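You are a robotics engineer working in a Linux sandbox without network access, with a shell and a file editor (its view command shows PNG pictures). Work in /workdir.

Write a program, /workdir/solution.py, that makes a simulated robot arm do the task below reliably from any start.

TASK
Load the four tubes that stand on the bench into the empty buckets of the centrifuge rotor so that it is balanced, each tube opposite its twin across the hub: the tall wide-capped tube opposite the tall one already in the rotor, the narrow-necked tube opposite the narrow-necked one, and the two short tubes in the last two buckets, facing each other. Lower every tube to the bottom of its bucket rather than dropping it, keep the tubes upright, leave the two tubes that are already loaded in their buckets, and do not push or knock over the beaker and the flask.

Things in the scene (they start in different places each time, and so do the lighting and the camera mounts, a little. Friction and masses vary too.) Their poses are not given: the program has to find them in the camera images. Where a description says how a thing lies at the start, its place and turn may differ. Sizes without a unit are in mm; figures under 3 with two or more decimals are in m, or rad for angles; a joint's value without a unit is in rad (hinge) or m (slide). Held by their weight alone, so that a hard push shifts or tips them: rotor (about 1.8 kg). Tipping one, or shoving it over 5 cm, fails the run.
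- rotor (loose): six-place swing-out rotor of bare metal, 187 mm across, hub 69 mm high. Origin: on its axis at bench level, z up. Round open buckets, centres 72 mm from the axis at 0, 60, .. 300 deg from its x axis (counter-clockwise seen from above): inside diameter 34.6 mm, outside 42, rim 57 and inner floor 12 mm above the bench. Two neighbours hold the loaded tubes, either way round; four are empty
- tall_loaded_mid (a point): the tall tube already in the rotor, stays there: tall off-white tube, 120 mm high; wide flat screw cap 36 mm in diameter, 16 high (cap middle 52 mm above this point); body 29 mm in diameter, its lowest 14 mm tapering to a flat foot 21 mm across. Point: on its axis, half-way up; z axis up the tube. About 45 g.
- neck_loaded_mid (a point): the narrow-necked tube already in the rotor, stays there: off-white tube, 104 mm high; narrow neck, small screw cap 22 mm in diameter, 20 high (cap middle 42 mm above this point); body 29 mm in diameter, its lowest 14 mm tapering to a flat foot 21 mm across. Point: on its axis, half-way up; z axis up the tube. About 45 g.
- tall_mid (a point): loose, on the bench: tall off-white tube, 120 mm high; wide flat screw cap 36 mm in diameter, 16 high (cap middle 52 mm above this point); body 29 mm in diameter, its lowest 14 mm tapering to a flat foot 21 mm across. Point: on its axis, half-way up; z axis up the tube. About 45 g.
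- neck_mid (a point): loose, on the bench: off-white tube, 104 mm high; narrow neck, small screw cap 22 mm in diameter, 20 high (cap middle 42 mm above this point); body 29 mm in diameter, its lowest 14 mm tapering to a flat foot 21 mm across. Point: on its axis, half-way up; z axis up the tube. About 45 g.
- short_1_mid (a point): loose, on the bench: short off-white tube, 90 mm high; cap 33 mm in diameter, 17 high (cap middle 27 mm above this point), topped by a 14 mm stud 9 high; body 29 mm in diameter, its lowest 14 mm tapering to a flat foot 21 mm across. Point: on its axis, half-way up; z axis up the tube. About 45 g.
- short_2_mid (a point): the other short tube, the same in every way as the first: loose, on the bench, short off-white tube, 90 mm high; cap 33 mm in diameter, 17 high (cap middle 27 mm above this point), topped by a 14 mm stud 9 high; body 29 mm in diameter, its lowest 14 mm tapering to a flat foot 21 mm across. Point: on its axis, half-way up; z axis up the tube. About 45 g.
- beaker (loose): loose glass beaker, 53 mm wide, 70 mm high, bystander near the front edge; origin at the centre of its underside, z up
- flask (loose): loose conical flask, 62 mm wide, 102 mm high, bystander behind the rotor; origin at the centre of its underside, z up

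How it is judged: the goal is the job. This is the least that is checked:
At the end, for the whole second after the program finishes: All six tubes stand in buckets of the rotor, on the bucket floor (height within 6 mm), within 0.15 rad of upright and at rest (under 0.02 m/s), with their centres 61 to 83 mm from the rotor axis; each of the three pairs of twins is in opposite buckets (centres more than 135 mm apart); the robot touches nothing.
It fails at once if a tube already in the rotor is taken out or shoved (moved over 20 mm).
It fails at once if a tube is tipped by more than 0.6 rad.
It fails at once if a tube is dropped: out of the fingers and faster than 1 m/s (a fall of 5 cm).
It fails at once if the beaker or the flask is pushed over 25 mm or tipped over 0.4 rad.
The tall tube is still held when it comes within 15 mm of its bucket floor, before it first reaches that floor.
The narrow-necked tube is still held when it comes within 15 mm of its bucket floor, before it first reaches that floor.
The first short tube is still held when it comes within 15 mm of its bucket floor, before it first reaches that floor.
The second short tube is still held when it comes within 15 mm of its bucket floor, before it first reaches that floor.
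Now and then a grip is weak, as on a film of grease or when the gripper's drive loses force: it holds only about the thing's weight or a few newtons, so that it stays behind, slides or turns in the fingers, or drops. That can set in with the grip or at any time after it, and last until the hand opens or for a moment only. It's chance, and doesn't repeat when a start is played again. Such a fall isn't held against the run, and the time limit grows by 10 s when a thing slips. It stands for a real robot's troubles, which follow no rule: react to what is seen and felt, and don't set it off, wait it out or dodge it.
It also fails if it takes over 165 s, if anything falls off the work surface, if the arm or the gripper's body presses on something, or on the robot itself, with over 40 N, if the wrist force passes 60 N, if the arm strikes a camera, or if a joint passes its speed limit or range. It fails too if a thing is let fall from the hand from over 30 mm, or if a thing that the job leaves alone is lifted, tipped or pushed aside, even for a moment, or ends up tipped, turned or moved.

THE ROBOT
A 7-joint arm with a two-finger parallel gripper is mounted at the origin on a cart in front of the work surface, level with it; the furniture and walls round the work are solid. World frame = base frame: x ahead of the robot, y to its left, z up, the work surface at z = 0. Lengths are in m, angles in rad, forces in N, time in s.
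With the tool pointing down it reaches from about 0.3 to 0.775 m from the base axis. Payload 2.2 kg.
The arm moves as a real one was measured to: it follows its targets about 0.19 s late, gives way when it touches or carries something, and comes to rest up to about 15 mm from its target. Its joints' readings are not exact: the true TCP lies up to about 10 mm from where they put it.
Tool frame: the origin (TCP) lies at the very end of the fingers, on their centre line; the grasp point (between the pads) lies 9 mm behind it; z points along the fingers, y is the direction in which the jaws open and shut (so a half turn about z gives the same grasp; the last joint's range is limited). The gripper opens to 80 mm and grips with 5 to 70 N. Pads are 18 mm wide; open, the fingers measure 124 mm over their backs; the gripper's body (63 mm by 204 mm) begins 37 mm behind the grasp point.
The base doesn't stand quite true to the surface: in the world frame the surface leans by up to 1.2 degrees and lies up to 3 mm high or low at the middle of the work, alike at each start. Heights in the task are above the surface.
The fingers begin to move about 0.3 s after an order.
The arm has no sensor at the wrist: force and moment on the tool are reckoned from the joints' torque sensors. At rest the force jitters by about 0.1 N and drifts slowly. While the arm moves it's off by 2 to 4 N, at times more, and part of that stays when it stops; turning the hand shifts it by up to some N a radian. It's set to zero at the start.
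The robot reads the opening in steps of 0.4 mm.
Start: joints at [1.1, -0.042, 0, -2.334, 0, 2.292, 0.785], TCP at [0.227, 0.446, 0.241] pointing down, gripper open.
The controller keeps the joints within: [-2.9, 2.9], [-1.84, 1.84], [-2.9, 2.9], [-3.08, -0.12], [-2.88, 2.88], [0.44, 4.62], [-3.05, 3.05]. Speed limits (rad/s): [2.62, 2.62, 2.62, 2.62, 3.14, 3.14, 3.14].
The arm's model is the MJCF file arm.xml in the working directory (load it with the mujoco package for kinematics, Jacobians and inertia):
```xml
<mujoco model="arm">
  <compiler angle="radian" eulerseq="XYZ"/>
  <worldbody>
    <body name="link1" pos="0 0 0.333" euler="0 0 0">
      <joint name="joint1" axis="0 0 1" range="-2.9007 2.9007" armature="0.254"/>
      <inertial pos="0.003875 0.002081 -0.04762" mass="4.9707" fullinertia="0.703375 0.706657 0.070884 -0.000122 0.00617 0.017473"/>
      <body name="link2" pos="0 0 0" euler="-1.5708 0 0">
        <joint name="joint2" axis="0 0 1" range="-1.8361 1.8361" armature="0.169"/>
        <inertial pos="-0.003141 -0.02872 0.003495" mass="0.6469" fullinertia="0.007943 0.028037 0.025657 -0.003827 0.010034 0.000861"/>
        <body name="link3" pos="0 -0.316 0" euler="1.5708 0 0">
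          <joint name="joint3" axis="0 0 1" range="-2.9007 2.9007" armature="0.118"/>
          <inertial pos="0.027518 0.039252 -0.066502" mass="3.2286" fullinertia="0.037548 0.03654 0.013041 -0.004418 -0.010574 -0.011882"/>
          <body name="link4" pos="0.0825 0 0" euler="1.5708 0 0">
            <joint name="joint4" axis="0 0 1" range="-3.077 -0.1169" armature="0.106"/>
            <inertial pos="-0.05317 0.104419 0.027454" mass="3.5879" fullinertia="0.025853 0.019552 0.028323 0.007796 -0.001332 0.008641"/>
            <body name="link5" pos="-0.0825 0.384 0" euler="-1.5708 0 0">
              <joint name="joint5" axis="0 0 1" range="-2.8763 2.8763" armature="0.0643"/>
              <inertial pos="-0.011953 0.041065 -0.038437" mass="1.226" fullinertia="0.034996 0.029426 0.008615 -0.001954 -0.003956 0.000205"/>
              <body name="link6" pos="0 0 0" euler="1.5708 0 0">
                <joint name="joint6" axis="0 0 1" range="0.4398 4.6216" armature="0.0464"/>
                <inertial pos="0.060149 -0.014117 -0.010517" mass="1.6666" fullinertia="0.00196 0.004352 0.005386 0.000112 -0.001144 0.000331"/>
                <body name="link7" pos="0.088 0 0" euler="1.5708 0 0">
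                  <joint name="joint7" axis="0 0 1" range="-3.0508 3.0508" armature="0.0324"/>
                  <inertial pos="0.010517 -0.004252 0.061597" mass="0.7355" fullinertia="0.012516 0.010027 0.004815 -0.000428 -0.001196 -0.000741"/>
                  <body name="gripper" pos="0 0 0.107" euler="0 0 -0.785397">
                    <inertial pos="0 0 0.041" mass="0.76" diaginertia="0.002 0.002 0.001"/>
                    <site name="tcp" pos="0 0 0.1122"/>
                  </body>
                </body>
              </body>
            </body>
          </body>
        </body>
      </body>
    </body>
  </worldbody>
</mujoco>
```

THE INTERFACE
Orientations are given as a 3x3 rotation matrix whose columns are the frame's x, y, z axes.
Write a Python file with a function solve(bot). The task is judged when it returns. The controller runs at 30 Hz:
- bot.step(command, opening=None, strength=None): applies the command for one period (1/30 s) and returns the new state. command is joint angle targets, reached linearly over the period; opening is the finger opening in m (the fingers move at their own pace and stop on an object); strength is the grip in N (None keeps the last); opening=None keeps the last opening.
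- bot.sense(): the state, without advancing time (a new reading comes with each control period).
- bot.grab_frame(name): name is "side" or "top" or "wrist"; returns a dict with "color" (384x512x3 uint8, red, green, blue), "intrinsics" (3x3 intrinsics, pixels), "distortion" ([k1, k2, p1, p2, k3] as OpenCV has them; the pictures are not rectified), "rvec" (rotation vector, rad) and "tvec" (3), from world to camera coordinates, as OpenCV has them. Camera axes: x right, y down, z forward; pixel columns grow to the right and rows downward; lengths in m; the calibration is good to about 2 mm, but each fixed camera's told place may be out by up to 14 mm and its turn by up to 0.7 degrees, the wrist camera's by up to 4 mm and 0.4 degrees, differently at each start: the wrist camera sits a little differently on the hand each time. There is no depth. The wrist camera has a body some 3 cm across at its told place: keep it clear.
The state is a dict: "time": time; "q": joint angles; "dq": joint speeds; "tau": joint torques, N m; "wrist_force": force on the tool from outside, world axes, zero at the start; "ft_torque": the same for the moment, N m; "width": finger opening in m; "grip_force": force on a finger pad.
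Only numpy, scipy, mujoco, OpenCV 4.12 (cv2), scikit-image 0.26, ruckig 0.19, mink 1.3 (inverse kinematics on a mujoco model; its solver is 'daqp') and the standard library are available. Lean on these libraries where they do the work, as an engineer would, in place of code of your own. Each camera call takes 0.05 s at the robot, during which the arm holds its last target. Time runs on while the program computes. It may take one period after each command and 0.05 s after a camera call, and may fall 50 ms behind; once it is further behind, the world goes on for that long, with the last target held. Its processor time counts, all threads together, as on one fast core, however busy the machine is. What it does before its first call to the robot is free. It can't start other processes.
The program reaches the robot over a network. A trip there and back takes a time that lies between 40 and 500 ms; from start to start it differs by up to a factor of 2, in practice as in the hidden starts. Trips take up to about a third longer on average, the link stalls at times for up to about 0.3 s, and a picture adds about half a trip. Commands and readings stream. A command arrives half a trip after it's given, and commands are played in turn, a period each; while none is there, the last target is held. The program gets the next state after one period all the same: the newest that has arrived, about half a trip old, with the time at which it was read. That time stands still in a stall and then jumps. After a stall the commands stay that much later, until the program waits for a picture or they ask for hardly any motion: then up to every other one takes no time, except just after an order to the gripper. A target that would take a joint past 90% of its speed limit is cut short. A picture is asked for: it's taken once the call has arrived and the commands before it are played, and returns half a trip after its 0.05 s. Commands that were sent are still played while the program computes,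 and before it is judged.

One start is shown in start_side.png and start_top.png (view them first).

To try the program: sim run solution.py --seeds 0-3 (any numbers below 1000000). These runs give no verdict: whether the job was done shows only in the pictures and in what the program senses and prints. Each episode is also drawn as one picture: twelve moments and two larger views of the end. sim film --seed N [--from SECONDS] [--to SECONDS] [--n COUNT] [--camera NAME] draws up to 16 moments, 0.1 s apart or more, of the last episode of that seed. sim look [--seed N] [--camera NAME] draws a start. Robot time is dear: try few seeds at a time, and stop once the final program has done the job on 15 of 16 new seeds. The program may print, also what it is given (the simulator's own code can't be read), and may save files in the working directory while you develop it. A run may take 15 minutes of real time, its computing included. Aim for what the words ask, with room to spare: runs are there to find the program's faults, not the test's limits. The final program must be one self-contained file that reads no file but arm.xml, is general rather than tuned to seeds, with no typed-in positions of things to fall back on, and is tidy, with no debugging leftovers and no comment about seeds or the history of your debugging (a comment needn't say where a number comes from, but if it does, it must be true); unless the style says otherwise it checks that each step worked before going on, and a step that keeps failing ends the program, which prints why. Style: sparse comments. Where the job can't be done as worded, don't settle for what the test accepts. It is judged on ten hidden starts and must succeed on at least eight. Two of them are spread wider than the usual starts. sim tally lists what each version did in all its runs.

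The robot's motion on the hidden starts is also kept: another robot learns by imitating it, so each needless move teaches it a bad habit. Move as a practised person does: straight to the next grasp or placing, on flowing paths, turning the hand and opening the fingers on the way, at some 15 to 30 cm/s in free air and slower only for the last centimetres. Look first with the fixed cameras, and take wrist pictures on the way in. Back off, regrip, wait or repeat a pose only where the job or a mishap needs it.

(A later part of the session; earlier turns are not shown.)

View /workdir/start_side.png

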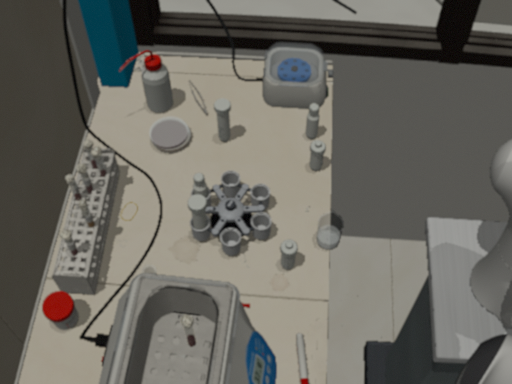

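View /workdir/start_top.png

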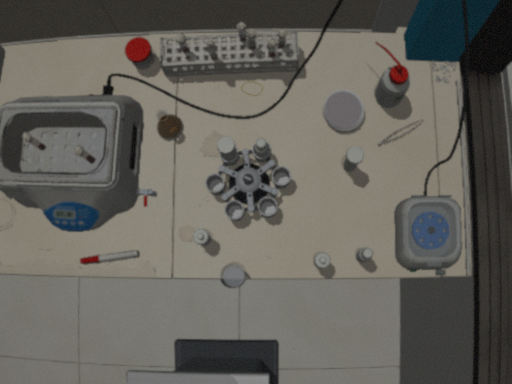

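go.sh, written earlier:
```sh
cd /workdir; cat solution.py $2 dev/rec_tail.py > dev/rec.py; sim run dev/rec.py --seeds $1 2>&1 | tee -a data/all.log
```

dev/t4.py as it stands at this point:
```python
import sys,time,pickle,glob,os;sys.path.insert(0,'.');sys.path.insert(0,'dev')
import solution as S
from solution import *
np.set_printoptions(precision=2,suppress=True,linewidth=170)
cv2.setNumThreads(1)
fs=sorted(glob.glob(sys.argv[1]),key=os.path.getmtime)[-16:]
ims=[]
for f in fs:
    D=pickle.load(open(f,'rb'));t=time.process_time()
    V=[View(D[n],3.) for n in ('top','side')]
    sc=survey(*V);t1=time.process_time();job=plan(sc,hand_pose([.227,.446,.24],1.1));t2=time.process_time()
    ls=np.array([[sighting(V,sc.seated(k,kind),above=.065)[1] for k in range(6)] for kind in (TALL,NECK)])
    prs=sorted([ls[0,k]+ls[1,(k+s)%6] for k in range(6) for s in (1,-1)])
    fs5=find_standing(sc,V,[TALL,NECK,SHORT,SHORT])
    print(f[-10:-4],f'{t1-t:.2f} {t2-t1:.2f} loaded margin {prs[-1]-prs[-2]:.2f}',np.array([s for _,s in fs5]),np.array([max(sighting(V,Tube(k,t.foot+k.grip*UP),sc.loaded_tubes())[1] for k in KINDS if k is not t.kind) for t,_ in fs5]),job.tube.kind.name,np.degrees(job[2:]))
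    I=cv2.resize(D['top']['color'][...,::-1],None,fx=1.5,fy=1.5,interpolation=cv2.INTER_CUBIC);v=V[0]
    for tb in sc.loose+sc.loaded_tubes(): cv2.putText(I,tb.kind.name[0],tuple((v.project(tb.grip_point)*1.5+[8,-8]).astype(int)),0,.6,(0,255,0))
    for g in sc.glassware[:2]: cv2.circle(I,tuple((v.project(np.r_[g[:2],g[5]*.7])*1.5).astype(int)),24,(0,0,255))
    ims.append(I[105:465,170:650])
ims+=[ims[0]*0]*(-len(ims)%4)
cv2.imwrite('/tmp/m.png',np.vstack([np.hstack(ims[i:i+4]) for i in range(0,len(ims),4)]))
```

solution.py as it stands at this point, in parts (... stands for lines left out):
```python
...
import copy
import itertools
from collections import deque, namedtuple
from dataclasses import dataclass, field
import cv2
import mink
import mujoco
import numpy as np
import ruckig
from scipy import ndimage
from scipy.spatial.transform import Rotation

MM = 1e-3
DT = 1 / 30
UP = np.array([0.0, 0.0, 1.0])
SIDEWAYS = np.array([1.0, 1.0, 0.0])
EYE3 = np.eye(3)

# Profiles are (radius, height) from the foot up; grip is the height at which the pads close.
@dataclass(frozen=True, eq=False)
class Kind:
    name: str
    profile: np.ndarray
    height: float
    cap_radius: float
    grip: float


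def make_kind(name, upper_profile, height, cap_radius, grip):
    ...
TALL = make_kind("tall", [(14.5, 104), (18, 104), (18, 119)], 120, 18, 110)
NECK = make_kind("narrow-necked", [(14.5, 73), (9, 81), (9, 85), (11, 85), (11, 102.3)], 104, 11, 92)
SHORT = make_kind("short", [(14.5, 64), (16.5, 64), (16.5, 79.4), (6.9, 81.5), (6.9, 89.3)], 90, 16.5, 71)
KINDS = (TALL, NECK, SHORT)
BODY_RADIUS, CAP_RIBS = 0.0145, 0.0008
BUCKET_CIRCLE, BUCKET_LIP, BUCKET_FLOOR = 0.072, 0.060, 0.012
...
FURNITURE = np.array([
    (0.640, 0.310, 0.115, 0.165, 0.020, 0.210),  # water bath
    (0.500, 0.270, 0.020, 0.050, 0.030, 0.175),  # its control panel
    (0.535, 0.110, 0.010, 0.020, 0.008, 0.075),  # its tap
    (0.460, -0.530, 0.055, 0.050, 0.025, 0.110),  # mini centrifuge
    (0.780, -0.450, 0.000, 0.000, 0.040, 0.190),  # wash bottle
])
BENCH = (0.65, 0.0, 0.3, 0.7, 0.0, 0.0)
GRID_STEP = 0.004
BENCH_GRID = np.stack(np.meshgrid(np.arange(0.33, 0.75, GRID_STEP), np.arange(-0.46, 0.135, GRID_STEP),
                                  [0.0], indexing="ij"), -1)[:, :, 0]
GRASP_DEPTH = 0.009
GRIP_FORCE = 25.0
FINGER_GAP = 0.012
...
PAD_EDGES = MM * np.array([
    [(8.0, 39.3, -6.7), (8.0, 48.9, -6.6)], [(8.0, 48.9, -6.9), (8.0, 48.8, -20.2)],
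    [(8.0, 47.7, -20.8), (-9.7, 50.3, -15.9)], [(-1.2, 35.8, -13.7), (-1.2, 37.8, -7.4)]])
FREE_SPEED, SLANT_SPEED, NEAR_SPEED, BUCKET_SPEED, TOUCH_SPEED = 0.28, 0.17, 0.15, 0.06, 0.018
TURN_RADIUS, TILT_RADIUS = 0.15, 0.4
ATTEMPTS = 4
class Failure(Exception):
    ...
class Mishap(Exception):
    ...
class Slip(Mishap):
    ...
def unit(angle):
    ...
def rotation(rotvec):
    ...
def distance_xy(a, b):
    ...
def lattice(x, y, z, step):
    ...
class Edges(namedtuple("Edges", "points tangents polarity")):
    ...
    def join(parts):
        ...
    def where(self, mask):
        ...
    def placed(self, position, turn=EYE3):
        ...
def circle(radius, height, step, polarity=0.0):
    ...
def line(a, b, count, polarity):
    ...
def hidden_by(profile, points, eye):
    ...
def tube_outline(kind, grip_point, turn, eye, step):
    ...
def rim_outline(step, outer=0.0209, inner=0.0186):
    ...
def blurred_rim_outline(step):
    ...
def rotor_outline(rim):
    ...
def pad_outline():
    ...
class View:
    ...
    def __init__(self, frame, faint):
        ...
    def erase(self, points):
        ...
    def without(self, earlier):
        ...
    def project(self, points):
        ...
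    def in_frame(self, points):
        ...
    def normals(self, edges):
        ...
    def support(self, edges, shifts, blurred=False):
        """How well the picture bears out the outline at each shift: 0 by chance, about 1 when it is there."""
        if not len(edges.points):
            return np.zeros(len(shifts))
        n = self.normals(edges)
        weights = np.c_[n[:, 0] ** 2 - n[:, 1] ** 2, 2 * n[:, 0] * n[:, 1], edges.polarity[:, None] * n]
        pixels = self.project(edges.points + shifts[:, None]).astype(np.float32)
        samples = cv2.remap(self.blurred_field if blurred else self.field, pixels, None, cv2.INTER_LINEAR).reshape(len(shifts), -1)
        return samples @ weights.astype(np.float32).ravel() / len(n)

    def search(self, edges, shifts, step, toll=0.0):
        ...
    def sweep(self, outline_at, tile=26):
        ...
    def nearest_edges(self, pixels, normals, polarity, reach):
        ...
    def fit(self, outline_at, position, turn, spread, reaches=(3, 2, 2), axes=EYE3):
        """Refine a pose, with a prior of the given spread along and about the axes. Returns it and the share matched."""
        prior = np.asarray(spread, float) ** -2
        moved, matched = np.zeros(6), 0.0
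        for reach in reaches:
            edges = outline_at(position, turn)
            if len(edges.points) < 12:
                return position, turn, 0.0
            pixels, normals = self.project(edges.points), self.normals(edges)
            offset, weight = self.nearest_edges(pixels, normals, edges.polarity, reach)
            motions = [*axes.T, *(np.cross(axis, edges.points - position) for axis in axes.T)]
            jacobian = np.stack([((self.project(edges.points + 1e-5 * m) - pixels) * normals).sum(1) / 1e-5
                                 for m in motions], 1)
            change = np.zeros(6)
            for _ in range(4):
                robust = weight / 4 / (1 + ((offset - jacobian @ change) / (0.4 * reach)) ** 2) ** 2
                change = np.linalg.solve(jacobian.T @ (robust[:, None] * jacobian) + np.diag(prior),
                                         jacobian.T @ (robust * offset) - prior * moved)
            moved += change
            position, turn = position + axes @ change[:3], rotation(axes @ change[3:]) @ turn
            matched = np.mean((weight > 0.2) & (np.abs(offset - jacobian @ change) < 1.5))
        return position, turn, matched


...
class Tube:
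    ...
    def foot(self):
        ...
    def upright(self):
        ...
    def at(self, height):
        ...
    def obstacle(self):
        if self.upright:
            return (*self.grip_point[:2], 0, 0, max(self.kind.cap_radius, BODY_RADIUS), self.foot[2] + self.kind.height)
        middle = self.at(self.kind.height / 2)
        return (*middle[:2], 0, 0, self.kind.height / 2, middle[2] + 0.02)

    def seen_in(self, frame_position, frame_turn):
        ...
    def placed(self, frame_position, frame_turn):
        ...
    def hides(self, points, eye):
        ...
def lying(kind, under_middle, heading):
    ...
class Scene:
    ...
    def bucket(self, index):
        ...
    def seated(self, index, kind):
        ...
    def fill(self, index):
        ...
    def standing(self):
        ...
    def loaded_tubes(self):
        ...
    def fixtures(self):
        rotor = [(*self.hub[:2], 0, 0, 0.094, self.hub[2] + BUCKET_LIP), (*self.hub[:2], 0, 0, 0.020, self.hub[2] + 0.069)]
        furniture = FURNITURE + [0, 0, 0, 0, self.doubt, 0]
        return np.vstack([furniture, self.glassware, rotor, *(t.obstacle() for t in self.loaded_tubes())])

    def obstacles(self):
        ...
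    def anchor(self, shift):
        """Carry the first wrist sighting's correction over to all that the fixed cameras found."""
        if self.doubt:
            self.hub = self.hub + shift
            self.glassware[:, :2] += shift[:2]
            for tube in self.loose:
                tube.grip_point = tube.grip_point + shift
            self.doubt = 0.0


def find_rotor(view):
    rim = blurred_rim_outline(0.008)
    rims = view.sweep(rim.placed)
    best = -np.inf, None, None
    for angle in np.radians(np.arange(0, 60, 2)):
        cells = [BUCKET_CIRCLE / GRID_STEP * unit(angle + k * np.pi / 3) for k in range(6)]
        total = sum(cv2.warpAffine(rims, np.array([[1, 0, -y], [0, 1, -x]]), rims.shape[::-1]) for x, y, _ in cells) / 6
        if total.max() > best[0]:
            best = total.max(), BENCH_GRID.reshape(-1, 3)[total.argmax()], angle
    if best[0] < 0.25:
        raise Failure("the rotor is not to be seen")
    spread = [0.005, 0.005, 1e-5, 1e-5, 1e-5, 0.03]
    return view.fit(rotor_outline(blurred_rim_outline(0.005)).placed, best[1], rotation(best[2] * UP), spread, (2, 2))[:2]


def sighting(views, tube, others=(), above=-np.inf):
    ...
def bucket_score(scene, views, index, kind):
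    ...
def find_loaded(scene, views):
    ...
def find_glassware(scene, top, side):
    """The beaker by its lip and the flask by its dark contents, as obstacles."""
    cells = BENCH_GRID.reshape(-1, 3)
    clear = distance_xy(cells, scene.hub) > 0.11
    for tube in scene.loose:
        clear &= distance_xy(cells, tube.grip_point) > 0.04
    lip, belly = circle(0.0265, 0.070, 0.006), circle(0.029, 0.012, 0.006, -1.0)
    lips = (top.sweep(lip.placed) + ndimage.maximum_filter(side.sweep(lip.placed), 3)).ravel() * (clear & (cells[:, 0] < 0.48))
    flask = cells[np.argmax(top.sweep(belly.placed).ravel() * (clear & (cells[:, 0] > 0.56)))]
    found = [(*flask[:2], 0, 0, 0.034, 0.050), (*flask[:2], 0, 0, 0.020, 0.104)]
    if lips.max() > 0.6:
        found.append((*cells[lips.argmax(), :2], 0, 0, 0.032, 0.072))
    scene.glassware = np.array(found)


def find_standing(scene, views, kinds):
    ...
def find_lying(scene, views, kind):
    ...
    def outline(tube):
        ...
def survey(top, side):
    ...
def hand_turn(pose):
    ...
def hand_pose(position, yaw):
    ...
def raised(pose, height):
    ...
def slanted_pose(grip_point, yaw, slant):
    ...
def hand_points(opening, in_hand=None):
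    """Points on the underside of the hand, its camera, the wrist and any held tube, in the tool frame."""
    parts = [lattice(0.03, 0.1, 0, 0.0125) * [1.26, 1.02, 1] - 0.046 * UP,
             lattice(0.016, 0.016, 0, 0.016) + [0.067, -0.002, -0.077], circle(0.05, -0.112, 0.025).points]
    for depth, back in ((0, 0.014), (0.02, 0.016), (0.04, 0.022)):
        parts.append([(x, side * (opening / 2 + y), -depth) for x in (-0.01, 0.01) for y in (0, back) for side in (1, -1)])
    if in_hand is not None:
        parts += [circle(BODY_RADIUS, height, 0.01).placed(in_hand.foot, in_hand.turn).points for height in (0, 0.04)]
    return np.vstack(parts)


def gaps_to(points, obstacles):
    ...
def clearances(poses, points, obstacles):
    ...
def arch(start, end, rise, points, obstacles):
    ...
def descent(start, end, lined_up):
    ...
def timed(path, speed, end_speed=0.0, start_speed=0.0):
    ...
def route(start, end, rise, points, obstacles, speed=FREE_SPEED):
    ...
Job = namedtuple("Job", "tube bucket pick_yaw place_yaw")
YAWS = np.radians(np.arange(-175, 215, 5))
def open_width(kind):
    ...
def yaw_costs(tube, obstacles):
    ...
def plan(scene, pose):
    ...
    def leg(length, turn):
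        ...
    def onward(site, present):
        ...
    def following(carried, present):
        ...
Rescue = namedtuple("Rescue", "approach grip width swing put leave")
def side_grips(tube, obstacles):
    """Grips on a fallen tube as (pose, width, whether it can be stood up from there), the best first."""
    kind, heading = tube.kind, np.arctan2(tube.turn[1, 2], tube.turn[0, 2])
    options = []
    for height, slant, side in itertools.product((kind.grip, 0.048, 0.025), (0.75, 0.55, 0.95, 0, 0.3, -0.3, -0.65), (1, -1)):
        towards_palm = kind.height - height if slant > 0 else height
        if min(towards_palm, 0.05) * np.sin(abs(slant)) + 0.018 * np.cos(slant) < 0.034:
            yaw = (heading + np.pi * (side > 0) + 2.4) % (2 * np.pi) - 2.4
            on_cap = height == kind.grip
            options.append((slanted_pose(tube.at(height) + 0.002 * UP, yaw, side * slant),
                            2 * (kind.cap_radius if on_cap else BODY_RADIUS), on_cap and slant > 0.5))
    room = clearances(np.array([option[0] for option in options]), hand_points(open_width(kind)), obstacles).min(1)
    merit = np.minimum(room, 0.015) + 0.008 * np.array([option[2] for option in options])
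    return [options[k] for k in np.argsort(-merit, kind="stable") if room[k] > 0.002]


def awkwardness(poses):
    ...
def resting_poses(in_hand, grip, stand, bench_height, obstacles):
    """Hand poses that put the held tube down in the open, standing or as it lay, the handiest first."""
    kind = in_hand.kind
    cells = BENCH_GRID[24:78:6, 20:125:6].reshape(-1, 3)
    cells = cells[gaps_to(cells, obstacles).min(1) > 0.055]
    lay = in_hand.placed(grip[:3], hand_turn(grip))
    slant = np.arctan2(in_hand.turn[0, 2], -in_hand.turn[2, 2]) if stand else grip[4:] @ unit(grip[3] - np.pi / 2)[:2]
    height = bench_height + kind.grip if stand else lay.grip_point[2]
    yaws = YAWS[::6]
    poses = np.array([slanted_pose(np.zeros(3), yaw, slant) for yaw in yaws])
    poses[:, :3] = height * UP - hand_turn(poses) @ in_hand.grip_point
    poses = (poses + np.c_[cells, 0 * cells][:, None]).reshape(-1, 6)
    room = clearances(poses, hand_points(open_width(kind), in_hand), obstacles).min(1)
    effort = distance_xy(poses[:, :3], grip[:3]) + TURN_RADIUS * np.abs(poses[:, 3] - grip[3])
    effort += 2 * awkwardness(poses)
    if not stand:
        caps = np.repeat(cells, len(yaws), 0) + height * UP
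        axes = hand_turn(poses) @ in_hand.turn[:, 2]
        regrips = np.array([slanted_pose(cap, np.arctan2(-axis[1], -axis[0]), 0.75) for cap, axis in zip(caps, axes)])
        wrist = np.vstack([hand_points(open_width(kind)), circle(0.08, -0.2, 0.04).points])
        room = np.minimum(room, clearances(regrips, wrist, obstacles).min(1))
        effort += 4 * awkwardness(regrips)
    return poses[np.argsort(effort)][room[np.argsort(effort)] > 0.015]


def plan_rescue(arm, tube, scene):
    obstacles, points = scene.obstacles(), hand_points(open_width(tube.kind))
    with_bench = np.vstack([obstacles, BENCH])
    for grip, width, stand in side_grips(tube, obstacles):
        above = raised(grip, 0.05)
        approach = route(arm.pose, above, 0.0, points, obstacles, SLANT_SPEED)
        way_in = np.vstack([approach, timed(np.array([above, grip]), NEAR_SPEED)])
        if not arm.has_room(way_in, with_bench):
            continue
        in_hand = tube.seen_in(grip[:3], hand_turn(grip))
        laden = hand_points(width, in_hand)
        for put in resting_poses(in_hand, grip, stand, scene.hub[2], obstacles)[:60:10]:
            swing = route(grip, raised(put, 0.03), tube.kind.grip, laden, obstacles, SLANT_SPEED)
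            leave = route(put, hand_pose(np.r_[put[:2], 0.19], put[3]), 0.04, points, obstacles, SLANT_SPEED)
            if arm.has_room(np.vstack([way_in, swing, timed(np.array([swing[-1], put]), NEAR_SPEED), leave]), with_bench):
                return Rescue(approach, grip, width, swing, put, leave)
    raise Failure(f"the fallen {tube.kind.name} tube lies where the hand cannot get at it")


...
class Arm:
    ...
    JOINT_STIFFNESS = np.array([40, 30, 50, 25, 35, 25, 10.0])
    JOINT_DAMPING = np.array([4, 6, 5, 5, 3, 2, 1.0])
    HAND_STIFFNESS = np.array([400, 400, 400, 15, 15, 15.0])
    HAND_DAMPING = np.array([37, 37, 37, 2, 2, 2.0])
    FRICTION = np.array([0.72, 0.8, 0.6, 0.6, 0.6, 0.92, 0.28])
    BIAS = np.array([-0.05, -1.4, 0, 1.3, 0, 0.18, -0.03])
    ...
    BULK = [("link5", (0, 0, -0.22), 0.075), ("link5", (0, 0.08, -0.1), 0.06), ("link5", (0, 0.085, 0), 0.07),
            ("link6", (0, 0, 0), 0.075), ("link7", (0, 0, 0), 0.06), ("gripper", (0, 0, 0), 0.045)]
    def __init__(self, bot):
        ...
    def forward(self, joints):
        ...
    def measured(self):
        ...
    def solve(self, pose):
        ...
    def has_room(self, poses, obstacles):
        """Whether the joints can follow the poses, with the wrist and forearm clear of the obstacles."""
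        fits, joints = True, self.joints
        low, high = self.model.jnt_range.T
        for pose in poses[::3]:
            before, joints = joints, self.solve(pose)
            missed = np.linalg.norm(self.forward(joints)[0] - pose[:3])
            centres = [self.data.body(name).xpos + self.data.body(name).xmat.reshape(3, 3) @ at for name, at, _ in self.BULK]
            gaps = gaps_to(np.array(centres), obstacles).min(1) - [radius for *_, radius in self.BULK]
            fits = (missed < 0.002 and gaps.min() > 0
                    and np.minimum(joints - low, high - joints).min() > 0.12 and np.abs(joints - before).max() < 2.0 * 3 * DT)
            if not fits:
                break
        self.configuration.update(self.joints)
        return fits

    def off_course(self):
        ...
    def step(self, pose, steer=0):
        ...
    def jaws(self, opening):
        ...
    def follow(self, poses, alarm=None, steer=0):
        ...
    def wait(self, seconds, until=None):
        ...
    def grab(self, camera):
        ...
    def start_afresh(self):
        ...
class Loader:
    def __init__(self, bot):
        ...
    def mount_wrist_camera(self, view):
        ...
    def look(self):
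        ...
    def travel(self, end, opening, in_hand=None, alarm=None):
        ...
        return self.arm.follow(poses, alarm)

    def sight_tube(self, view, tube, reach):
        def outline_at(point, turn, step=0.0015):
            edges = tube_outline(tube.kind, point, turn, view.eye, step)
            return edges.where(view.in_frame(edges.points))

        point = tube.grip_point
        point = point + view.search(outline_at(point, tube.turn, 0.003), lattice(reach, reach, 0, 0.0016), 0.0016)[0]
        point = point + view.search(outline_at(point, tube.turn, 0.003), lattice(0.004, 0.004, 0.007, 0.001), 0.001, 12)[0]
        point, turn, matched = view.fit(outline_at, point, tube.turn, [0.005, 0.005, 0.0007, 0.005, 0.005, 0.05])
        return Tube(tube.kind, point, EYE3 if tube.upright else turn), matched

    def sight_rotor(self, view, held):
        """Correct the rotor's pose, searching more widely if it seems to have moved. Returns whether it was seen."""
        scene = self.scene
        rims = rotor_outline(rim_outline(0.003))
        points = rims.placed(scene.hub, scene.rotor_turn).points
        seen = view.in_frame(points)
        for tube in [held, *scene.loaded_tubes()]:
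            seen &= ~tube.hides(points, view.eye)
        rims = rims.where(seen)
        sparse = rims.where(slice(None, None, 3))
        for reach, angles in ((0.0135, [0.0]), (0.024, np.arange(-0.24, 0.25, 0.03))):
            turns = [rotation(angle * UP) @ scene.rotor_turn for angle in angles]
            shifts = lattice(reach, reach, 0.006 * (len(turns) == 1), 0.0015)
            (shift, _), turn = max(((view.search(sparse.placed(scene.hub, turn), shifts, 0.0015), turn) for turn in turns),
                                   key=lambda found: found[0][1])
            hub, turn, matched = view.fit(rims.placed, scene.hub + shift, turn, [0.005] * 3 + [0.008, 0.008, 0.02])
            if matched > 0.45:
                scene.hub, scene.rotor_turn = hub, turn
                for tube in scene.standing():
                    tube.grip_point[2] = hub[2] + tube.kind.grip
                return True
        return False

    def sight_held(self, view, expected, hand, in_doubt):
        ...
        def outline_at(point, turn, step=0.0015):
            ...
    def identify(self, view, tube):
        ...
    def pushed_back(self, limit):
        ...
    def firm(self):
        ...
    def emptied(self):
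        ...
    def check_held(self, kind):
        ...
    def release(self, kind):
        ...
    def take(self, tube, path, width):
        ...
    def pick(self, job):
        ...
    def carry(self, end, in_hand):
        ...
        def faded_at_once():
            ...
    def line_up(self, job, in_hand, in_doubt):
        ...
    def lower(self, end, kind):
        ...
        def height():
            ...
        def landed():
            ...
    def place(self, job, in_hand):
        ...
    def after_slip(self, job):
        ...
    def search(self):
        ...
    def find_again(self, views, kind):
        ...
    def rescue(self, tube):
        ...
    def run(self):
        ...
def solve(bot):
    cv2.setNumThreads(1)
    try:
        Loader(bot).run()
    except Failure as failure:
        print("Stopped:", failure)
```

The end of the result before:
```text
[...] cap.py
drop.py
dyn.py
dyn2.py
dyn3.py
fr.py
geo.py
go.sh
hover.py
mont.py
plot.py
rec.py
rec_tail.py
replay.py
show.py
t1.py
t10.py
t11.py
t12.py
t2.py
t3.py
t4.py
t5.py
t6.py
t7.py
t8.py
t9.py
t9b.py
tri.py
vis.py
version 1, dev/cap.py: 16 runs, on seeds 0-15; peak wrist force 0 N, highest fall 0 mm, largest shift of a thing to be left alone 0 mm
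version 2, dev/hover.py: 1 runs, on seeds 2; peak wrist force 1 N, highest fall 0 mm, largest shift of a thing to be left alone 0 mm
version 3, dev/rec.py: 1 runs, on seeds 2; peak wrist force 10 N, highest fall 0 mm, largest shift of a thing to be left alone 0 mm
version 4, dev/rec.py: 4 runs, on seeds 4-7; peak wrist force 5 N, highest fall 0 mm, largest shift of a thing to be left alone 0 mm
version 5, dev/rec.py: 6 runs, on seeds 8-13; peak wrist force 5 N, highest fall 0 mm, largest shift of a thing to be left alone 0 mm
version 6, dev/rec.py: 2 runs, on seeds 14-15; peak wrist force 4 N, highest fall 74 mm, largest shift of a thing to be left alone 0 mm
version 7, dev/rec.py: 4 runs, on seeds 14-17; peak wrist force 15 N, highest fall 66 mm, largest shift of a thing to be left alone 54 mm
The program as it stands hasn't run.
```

```bash
cd /workdir && cp solution.py dev/solution_before_tidy.py && python - <<'EOF'
s = open('solution.py').read()
def rep(a, b):
    global s
    assert s.count(a) == 1, (s.count(a), a)
    s = s.replace(a, b)
rep('''EYE3 = np.eye(3)

# Profiles are (radius, height) from the foot up; grip is the height at which the pads close.
@dataclass(frozen=True, eq=False)
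class Kind:
    name''', '''EYE3 = np.eye(3)


@dataclass(frozen=True, eq=False)
class Kind:
    """The profile is (radius, height) from the foot up; grip is the height at which the pads close."""
    name''')
rep('''        samples = cv2.remap(self.blurred_field if blurred else self.field, pixels, None, cv2.INTER_LINEAR).reshape(len(shifts), -1)
        return samples @ weights.astype(np.float32).ravel() / len(n)''',
'''        samples = cv2.remap(self.blurred_field if blurred else self.field, pixels, None, cv2.INTER_LINEAR)
        return samples.reshape(len(shifts), -1) @ weights.astype(np.float32).ravel() / len(n)''')
rep('''"""Refine a pose, with a prior of the given spread along and about the axes. Returns it and the share matched."""''',
    '''"""Refine a pose, with a prior spread along and about the axes. Returns it and the share matched."""''')
rep('''            return (*self.grip_point[:2], 0, 0, max(self.kind.cap_radius, BODY_RADIUS), self.foot[2] + self.kind.height)''',
    '''            radius = max(self.kind.cap_radius, BODY_RADIUS)
            return (*self.grip_point[:2], 0, 0, radius, self.foot[2] + self.kind.height)''')
rep('''        rotor = [(*self.hub[:2], 0, 0, 0.094, self.hub[2] + BUCKET_LIP), (*self.hub[:2], 0, 0, 0.020, self.hub[2] + 0.069)]''',
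    '''        x, y, z = self.hub
        rotor = [(x, y, 0, 0, 0.094, z + BUCKET_LIP), (x, y, 0, 0, 0.020, z + 0.069)]''')
rep('''        total = sum(cv2.warpAffine(rims, np.array([[1, 0, -y], [0, 1, -x]]), rims.shape[::-1]) for x, y, _ in cells) / 6''',
    '''        total = sum(cv2.warpAffine(rims, np.array([[1, 0, -y], [0, 1, -x]]), rims.shape[::-1])
                    for x, y, _ in cells) / 6''')
rep('''    return view.fit(rotor_outline(blurred_rim_outline(0.005)).placed, best[1], rotation(best[2] * UP), spread, (2, 2))[:2]''',
    '''    outline = rotor_outline(blurred_rim_outline(0.005))
    return view.fit(outline.placed, best[1], rotation(best[2] * UP), spread, (2, 2))[:2]''')
rep('''    lips = (top.sweep(lip.placed) + ndimage.maximum_filter(side.sweep(lip.placed), 3)).ravel() * (clear & (cells[:, 0] < 0.48))''',
    '''    lips = (top.sweep(lip.placed) + ndimage.maximum_filter(side.sweep(lip.placed), 3)).ravel()
    lips *= clear & (cells[:, 0] < 0.48)''')
rep('''        parts.append([(x, side * (opening / 2 + y), -depth) for x in (-0.01, 0.01) for y in (0, back) for side in (1, -1)])''',
    '''        parts.append([(x, side * (opening / 2 + y), -depth)
                      for x in (-0.01, 0.01) for y in (0, back) for side in (1, -1)])''')
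rep('''    for height, slant, side in itertools.product((kind.grip, 0.048, 0.025), (0.75, 0.55, 0.95, 0, 0.3, -0.3, -0.65), (1, -1)):''',
    '''    slants = (0.75, 0.55, 0.95, 0, 0.3, -0.3, -0.65)
    for height, slant, side in itertools.product((kind.grip, 0.048, 0.025), slants, (1, -1)):''')
rep('''        regrips = np.array([slanted_pose(cap, np.arctan2(-axis[1], -axis[0]), 0.75) for cap, axis in zip(caps, axes)])''',
    '''        regrips = np.array([slanted_pose(cap, np.arctan2(-axis[1], -axis[0]), 0.75) for cap, axis in zip(caps, axes)])''')
rep('''            if arm.has_room(np.vstack([way_in, swing, timed(np.array([swing[-1], put]), NEAR_SPEED), leave]), with_bench):''',
    '''            way_down = timed(np.array([swing[-1], put]), NEAR_SPEED)
            if arm.has_room(np.vstack([way_in, swing, way_down, leave]), with_bench):''')
rep('''            centres = [self.data.body(name).xpos + self.data.body(name).xmat.reshape(3, 3) @ at for name, at, _ in self.BULK]
''', '''            centres = [self.data.body(name).xpos + self.data.body(name).xmat.reshape(3, 3) @ at
                       for name, at, _ in self.BULK]
''')
rep('''            fits = (missed < 0.002 and gaps.min() > 0
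                    and np.minimum(joints - low, high - joints).min() > 0.12 and np.abs(joints - before).max() < 2.0 * 3 * DT)''',
'''            fits = (missed < 0.002 and gaps.min() > 0 and np.minimum(joints - low, high - joints).min() > 0.12
                    and np.abs(joints - before).max() < 2.0 * 3 * DT)''')
rep('''        point = tube.grip_point
        point = point + view.search(outline_at(point, tube.turn, 0.003), lattice(reach, reach, 0, 0.0016), 0.0016)[0]
        point = point + view.search(outline_at(point, tube.turn, 0.003), lattice(0.004, 0.004, 0.007, 0.001), 0.001, 12)[0]
''', '''        point = tube.grip_point
        for extent, step, toll in (((reach, reach, 0), 0.0016, 0), ((0.004, 0.004, 0.007), 0.001, 12)):
            point = point + view.search(outline_at(point, tube.turn, 0.003), lattice(*extent, step), step, toll)[0]
''')
rep('''            (shift, _), turn = max(((view.search(sparse.placed(scene.hub, turn), shifts, 0.0015), turn) for turn in turns),
                                   key=lambda found: found[0][1])
''', '''            found = [(*view.search(sparse.placed(scene.hub, turn), shifts, 0.0015), turn) for turn in turns]
            shift, _, turn = max(found, key=lambda option: option[1])
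''')
rep('''        Loader(bot).run()
    except''', '''        Loader(bot).run()
        print("All four tubes are loaded")
    except''')
open('solution.py','w').write(s)
EOF
awk 'length>120 {print FILENAME": "FNR": "length}' solution.py; python -m pyflakes solution.py 2>&1 | head; python -c "import solution"; sim --help 2>&1 | head -30; sim tally --help 2>&1 | head; tail -40 data/all.log; cat dev/rec_tail.py
```

```text
usage: sim [-h] {run,look,film,tally} ...

positional arguments:
  {run,look,film,tally}

options:
  -h, --help            show this help message and exit
usage: sim tally [-h] [program]

positional arguments:
  program

options:
  -h, --help  show this help message and exit
     rotor [ 1.4 -0.8  0.9] 4.4 0.8
     seat [-0.3 -0.3 -1. ] 33.3
    job tall [ 0.405 -0.23   0.001] 2 [75. 60.] 33.9
    tube tall tall [1.  4.4 1.7] 0.85
     grip [-0.3  0.2 -0.5] 0.0355 37.5
     held [ 0.2  0.1 -0.1] [ 0.7  0.5 -0.1] 0.67
     rotor [-1.4  0.1  0.2] 4.6 0.79
     seat [ 0.7 -0.1 -0.1] 42.0
    The short tube has fallen over: picking it up
     lying [ 0.00402435 -0.00185261  0.00446624] [0.02787293 0.99882907 0.03954229] 0.7238493723849372
     plan [ 0.5719691  -0.29002073  0.01242701 -1.59869469 -0.          0.        ] [ 0.64436388 -0.39365152  0.01242701 -0.95993109 -0.          0.        ]
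     grip [0.4 0.1 0.1] 0.0285 49.7
     stood [ 0.0009321  -0.00062108 -0.00011609] [-0.57323904  0.81836718  0.04089223]
    The short tube has fallen over: picking it up
     lying [-0.004431    0.00223231 -0.00041626] [-0.55247494  0.83257386  0.03990244] 0.839572192513369
     plan [ 0.61721139 -0.35840717  0.01503006 -0.98493737 -0.45828061 -0.30410341] [ 0.42285652 -0.27951064  0.0707116  -0.95993109  0.80349255  0.56261154]
     grip [-1.8 -3.   0.1] 0.0335 60.6
     stood [ 0.00289616  0.00150391 -0.00272791] [-0.00575596  0.01954073  0.99979249]
    job short [ 0.429 -0.282  0.003] 4 [-55. -20.] 71.0
    tube short short [12.2  7.5 -2.3] 0.78
     grip [ 0.7  1.9 -0.2] 0.0324 73.9
     held [-1.7  0.3 -0. ] [ 6.9  0.4 -0.6] 0.58
     rotor [ 4.2  8.8 -2.5] 2.1 0.32
    The tube is not in its bucket yet: lining it up again
     held [-0.2  0.  -0.1] [-0.2  0.1 -0.1] 0.61
     rotor [5.8 3.2 4.1] 8.8 0.27
    The tube is not in its bucket yet: lining it up again
     held [ 0.1 -0.1 -0.1] [ 0.2 -0.2 -0.1] 0.63
     rotor [5.8 3.5 3.8] 8.4 0.26
    The tube is not in its bucket yet: lining it up again
     held [ 0.2  0.  -0.1] [ 0.4  0.2 -0.1] 0.7
     rotor [ 4.2  6.8 -0.9] 3.7 0.29
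    Stopped: the short tube will not go into its bucket
    WEAK 31 [(60.4, 0.0), (60.43, 0.0), (60.48, 0.0)] [(68.4, 0.0), (68.42, 0.0)]
    LOG 1c01b1
seed 14 drawn, picture: /workdir/pics/film_34_14.png
seed 15 drawn, picture: /workdir/pics/film_34_15.png
seed 16 drawn, picture: /workdir/pics/film_34_16.png
seed 17 drawn, picture: /workdir/pics/film_34_17.png
4 run


_solve = solve
def solve(bot):
    import pickle, hashlib, traceback
    log = dict(steps=[], frames=[], fits=[])
    class Spy:
        def sense(s): return bot.sense()
        def step(s, q, **k):
            st = bot.step(q, **k); log['steps'].append([q, k, st, None, None]); return st
        def grab_frame(s, n):
            f = bot.grab_frame(n); log['frames'].append((n, f, len(log['steps']), bot.sense())); return f
    step, fit = Arm.step, View.fit
    def spy_step(s, pose, *a, **k):
        step(s, pose, *a, **k); log['steps'][-1][3:] = pose, (s.trim.copy(), s.lag)
    def spy_fit(s, outline_at, position, turn, *a, **k):
        r = fit(s, outline_at, position, turn, *a, **k)
        log['fits'].append((len(log['frames']) - 1, s.eye, position, turn, r, outline_at.__name__, s.project(outline_at(r[0], r[1]).points) if False else None, outline_at)); return r
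    Arm.step, View.fit = spy_step, spy_fit
    keep = []
    init = View.__init__
    def spy_init(s, *a, **k):
        init(s, *a, **k); keep.append(s)
    try:
        _solve(Spy())
    except BaseException:
        traceback.print_exc()
    finally:
        Arm.step, View.fit = step, fit
        log['fits'] = [(*f[:6], tuple(f[7](*f[4][:2]))) for f in log['fits']]
        low = [(round(a[2]['time'], 2), round(a[2]['grip_force'], 1)) for a, b in zip(log['steps'], log['steps'][1:]) if 0.01 < a[2]['grip_force'] < 20 and 0.01 < b[2]['grip_force'] < 20]
        if low: print('WEAK', len(low), low[:3], low[-2:])
        h = hashlib.md5(log['frames'][0][1]['color'].tobytes()).hexdigest()[:6]
        pickle.dump(log, open(f'/workdir/data/run_{h}.pkl', 'wb')); print('LOG', h)
```

View /workdir/pics/film_34_17.png

View /workdir/pics/film_34_16.png

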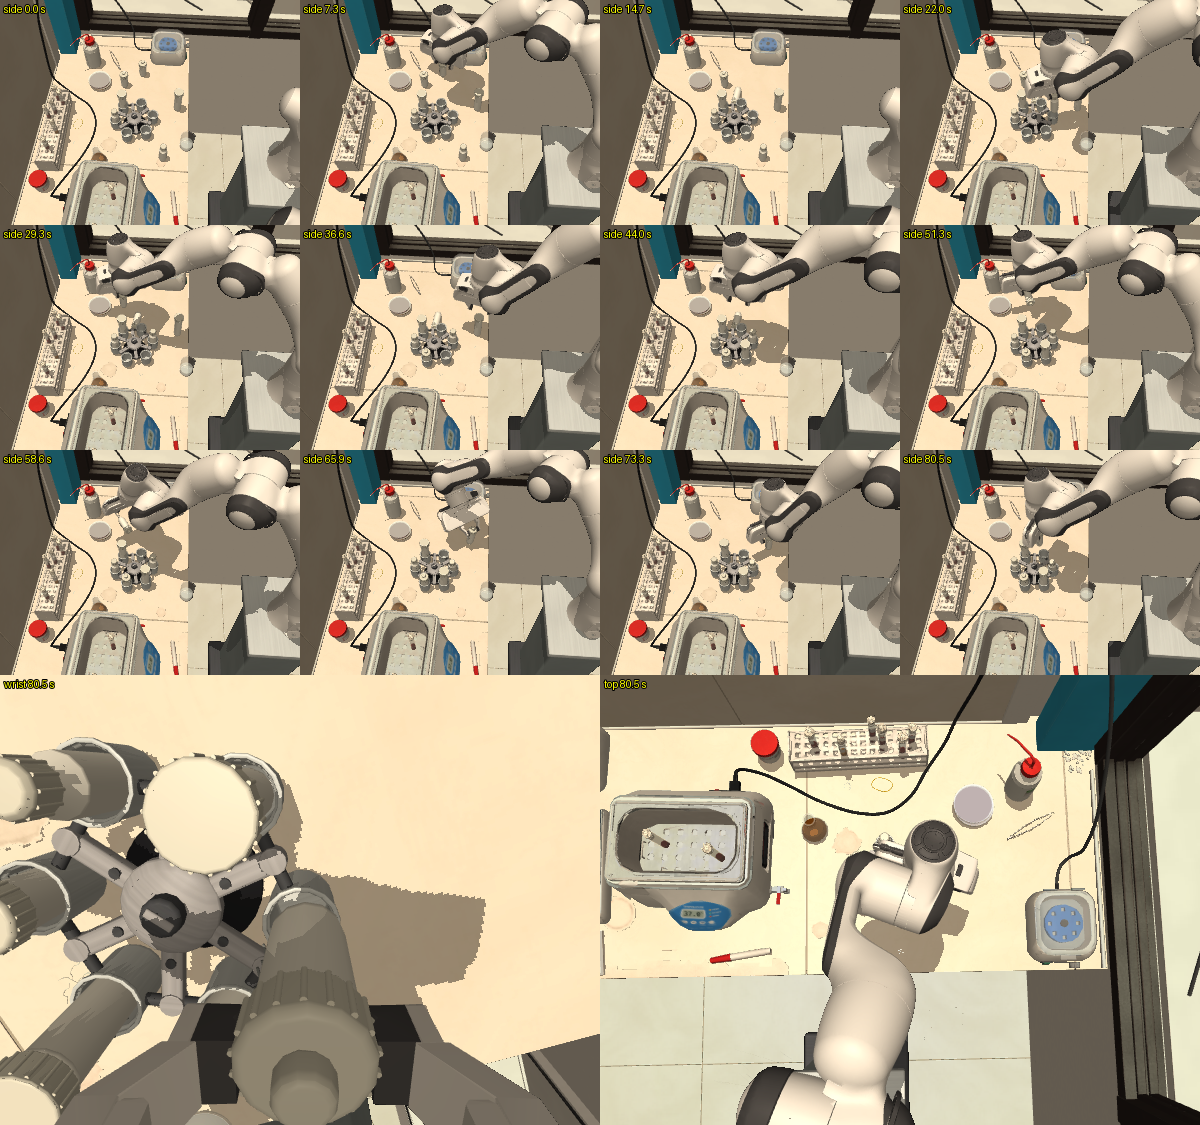

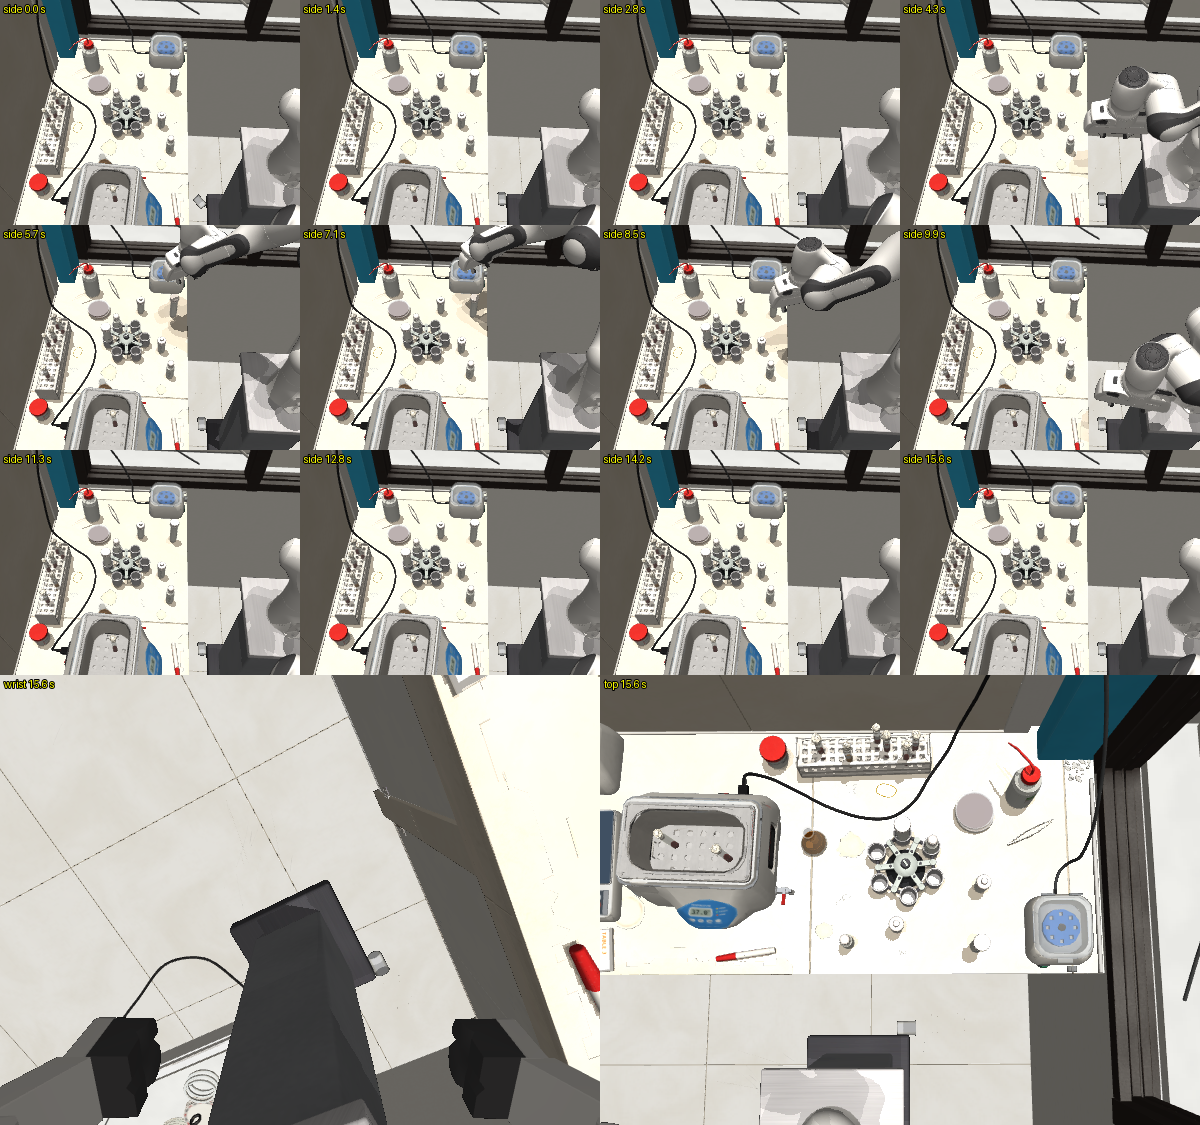

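```bash
cd /workdir && cat > dev/drop_bucket.py <<'EOF'


# test only: let go of the second tube while it is being lowered into its bucket
_lower = Loader.lower
def lower(self, end, kind, calls=[]):
    calls.append(1)
    if len(calls) != 2: return _lower(self, end, kind)
    arm = self.arm; step = arm.step; n = [0]
    def st(*a, **k):
        n[0] += 1
        if n[0] == 12: arm.jaws(self.held_width + .006)
        if n[0] == 22: arm.jaws(0.0)
        step(*a, **k)
    arm.step = st
    try: return _lower(self, end, kind)
    finally: del arm.step
Loader.lower = lower
EOF
bash dev/go.sh 16; bash dev/go.sh 18-19 dev/drop_bucket.py
```

```text
seed 16: ran (41.17 s, 0.68 s of it while the program computed)
  peaks (forces smoothed over 0.04 s; joint_speed as a share of its limit): {'wrist_N': 3.97, 'joint_speed': 0.42}
  printed:
    All four tubes are loaded
    WEAK 2 [(21.32, 3.3), (29.88, 11.8)] [(21.32, 3.3), (29.88, 11.8)]
    LOG 63d367
seed 16 drawn, picture: /workdir/pics/film_35_16.png
1 run
seed 18: ran (34.22 s, 1.05 s of it while the program computed)
  peaks (forces smoothed over 0.04 s; joint_speed as a share of its limit): {'wrist_N': 10.21, 'joint_speed': 0.37}
  printed:
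    The tube is not in its bucket yet: lining it up again
    The tube is not in its bucket yet: lining it up again
    The tube is not in its bucket yet: lining it up again
    Stopped: the short tube will not go into its bucket
    WEAK 1 [(19.58, 10.2)] [(19.58, 10.2)]
    LOG fd4ebf
seed 19: ran (44.43 s, 0.89 s of it while the program computed)
  peaks (forces smoothed over 0.04 s; joint_speed as a share of its limit): {'wrist_N': 9.92, 'joint_speed': 0.54}
  printed:
    The tube is not in its bucket yet: lining it up again
    All four tubes are loaded
    LOG eb21a7
seed 18 drawn, picture: /workdir/pics/film_37_18.png
seed 19 drawn, picture: /workdir/pics/film_37_19.png
2 run
```

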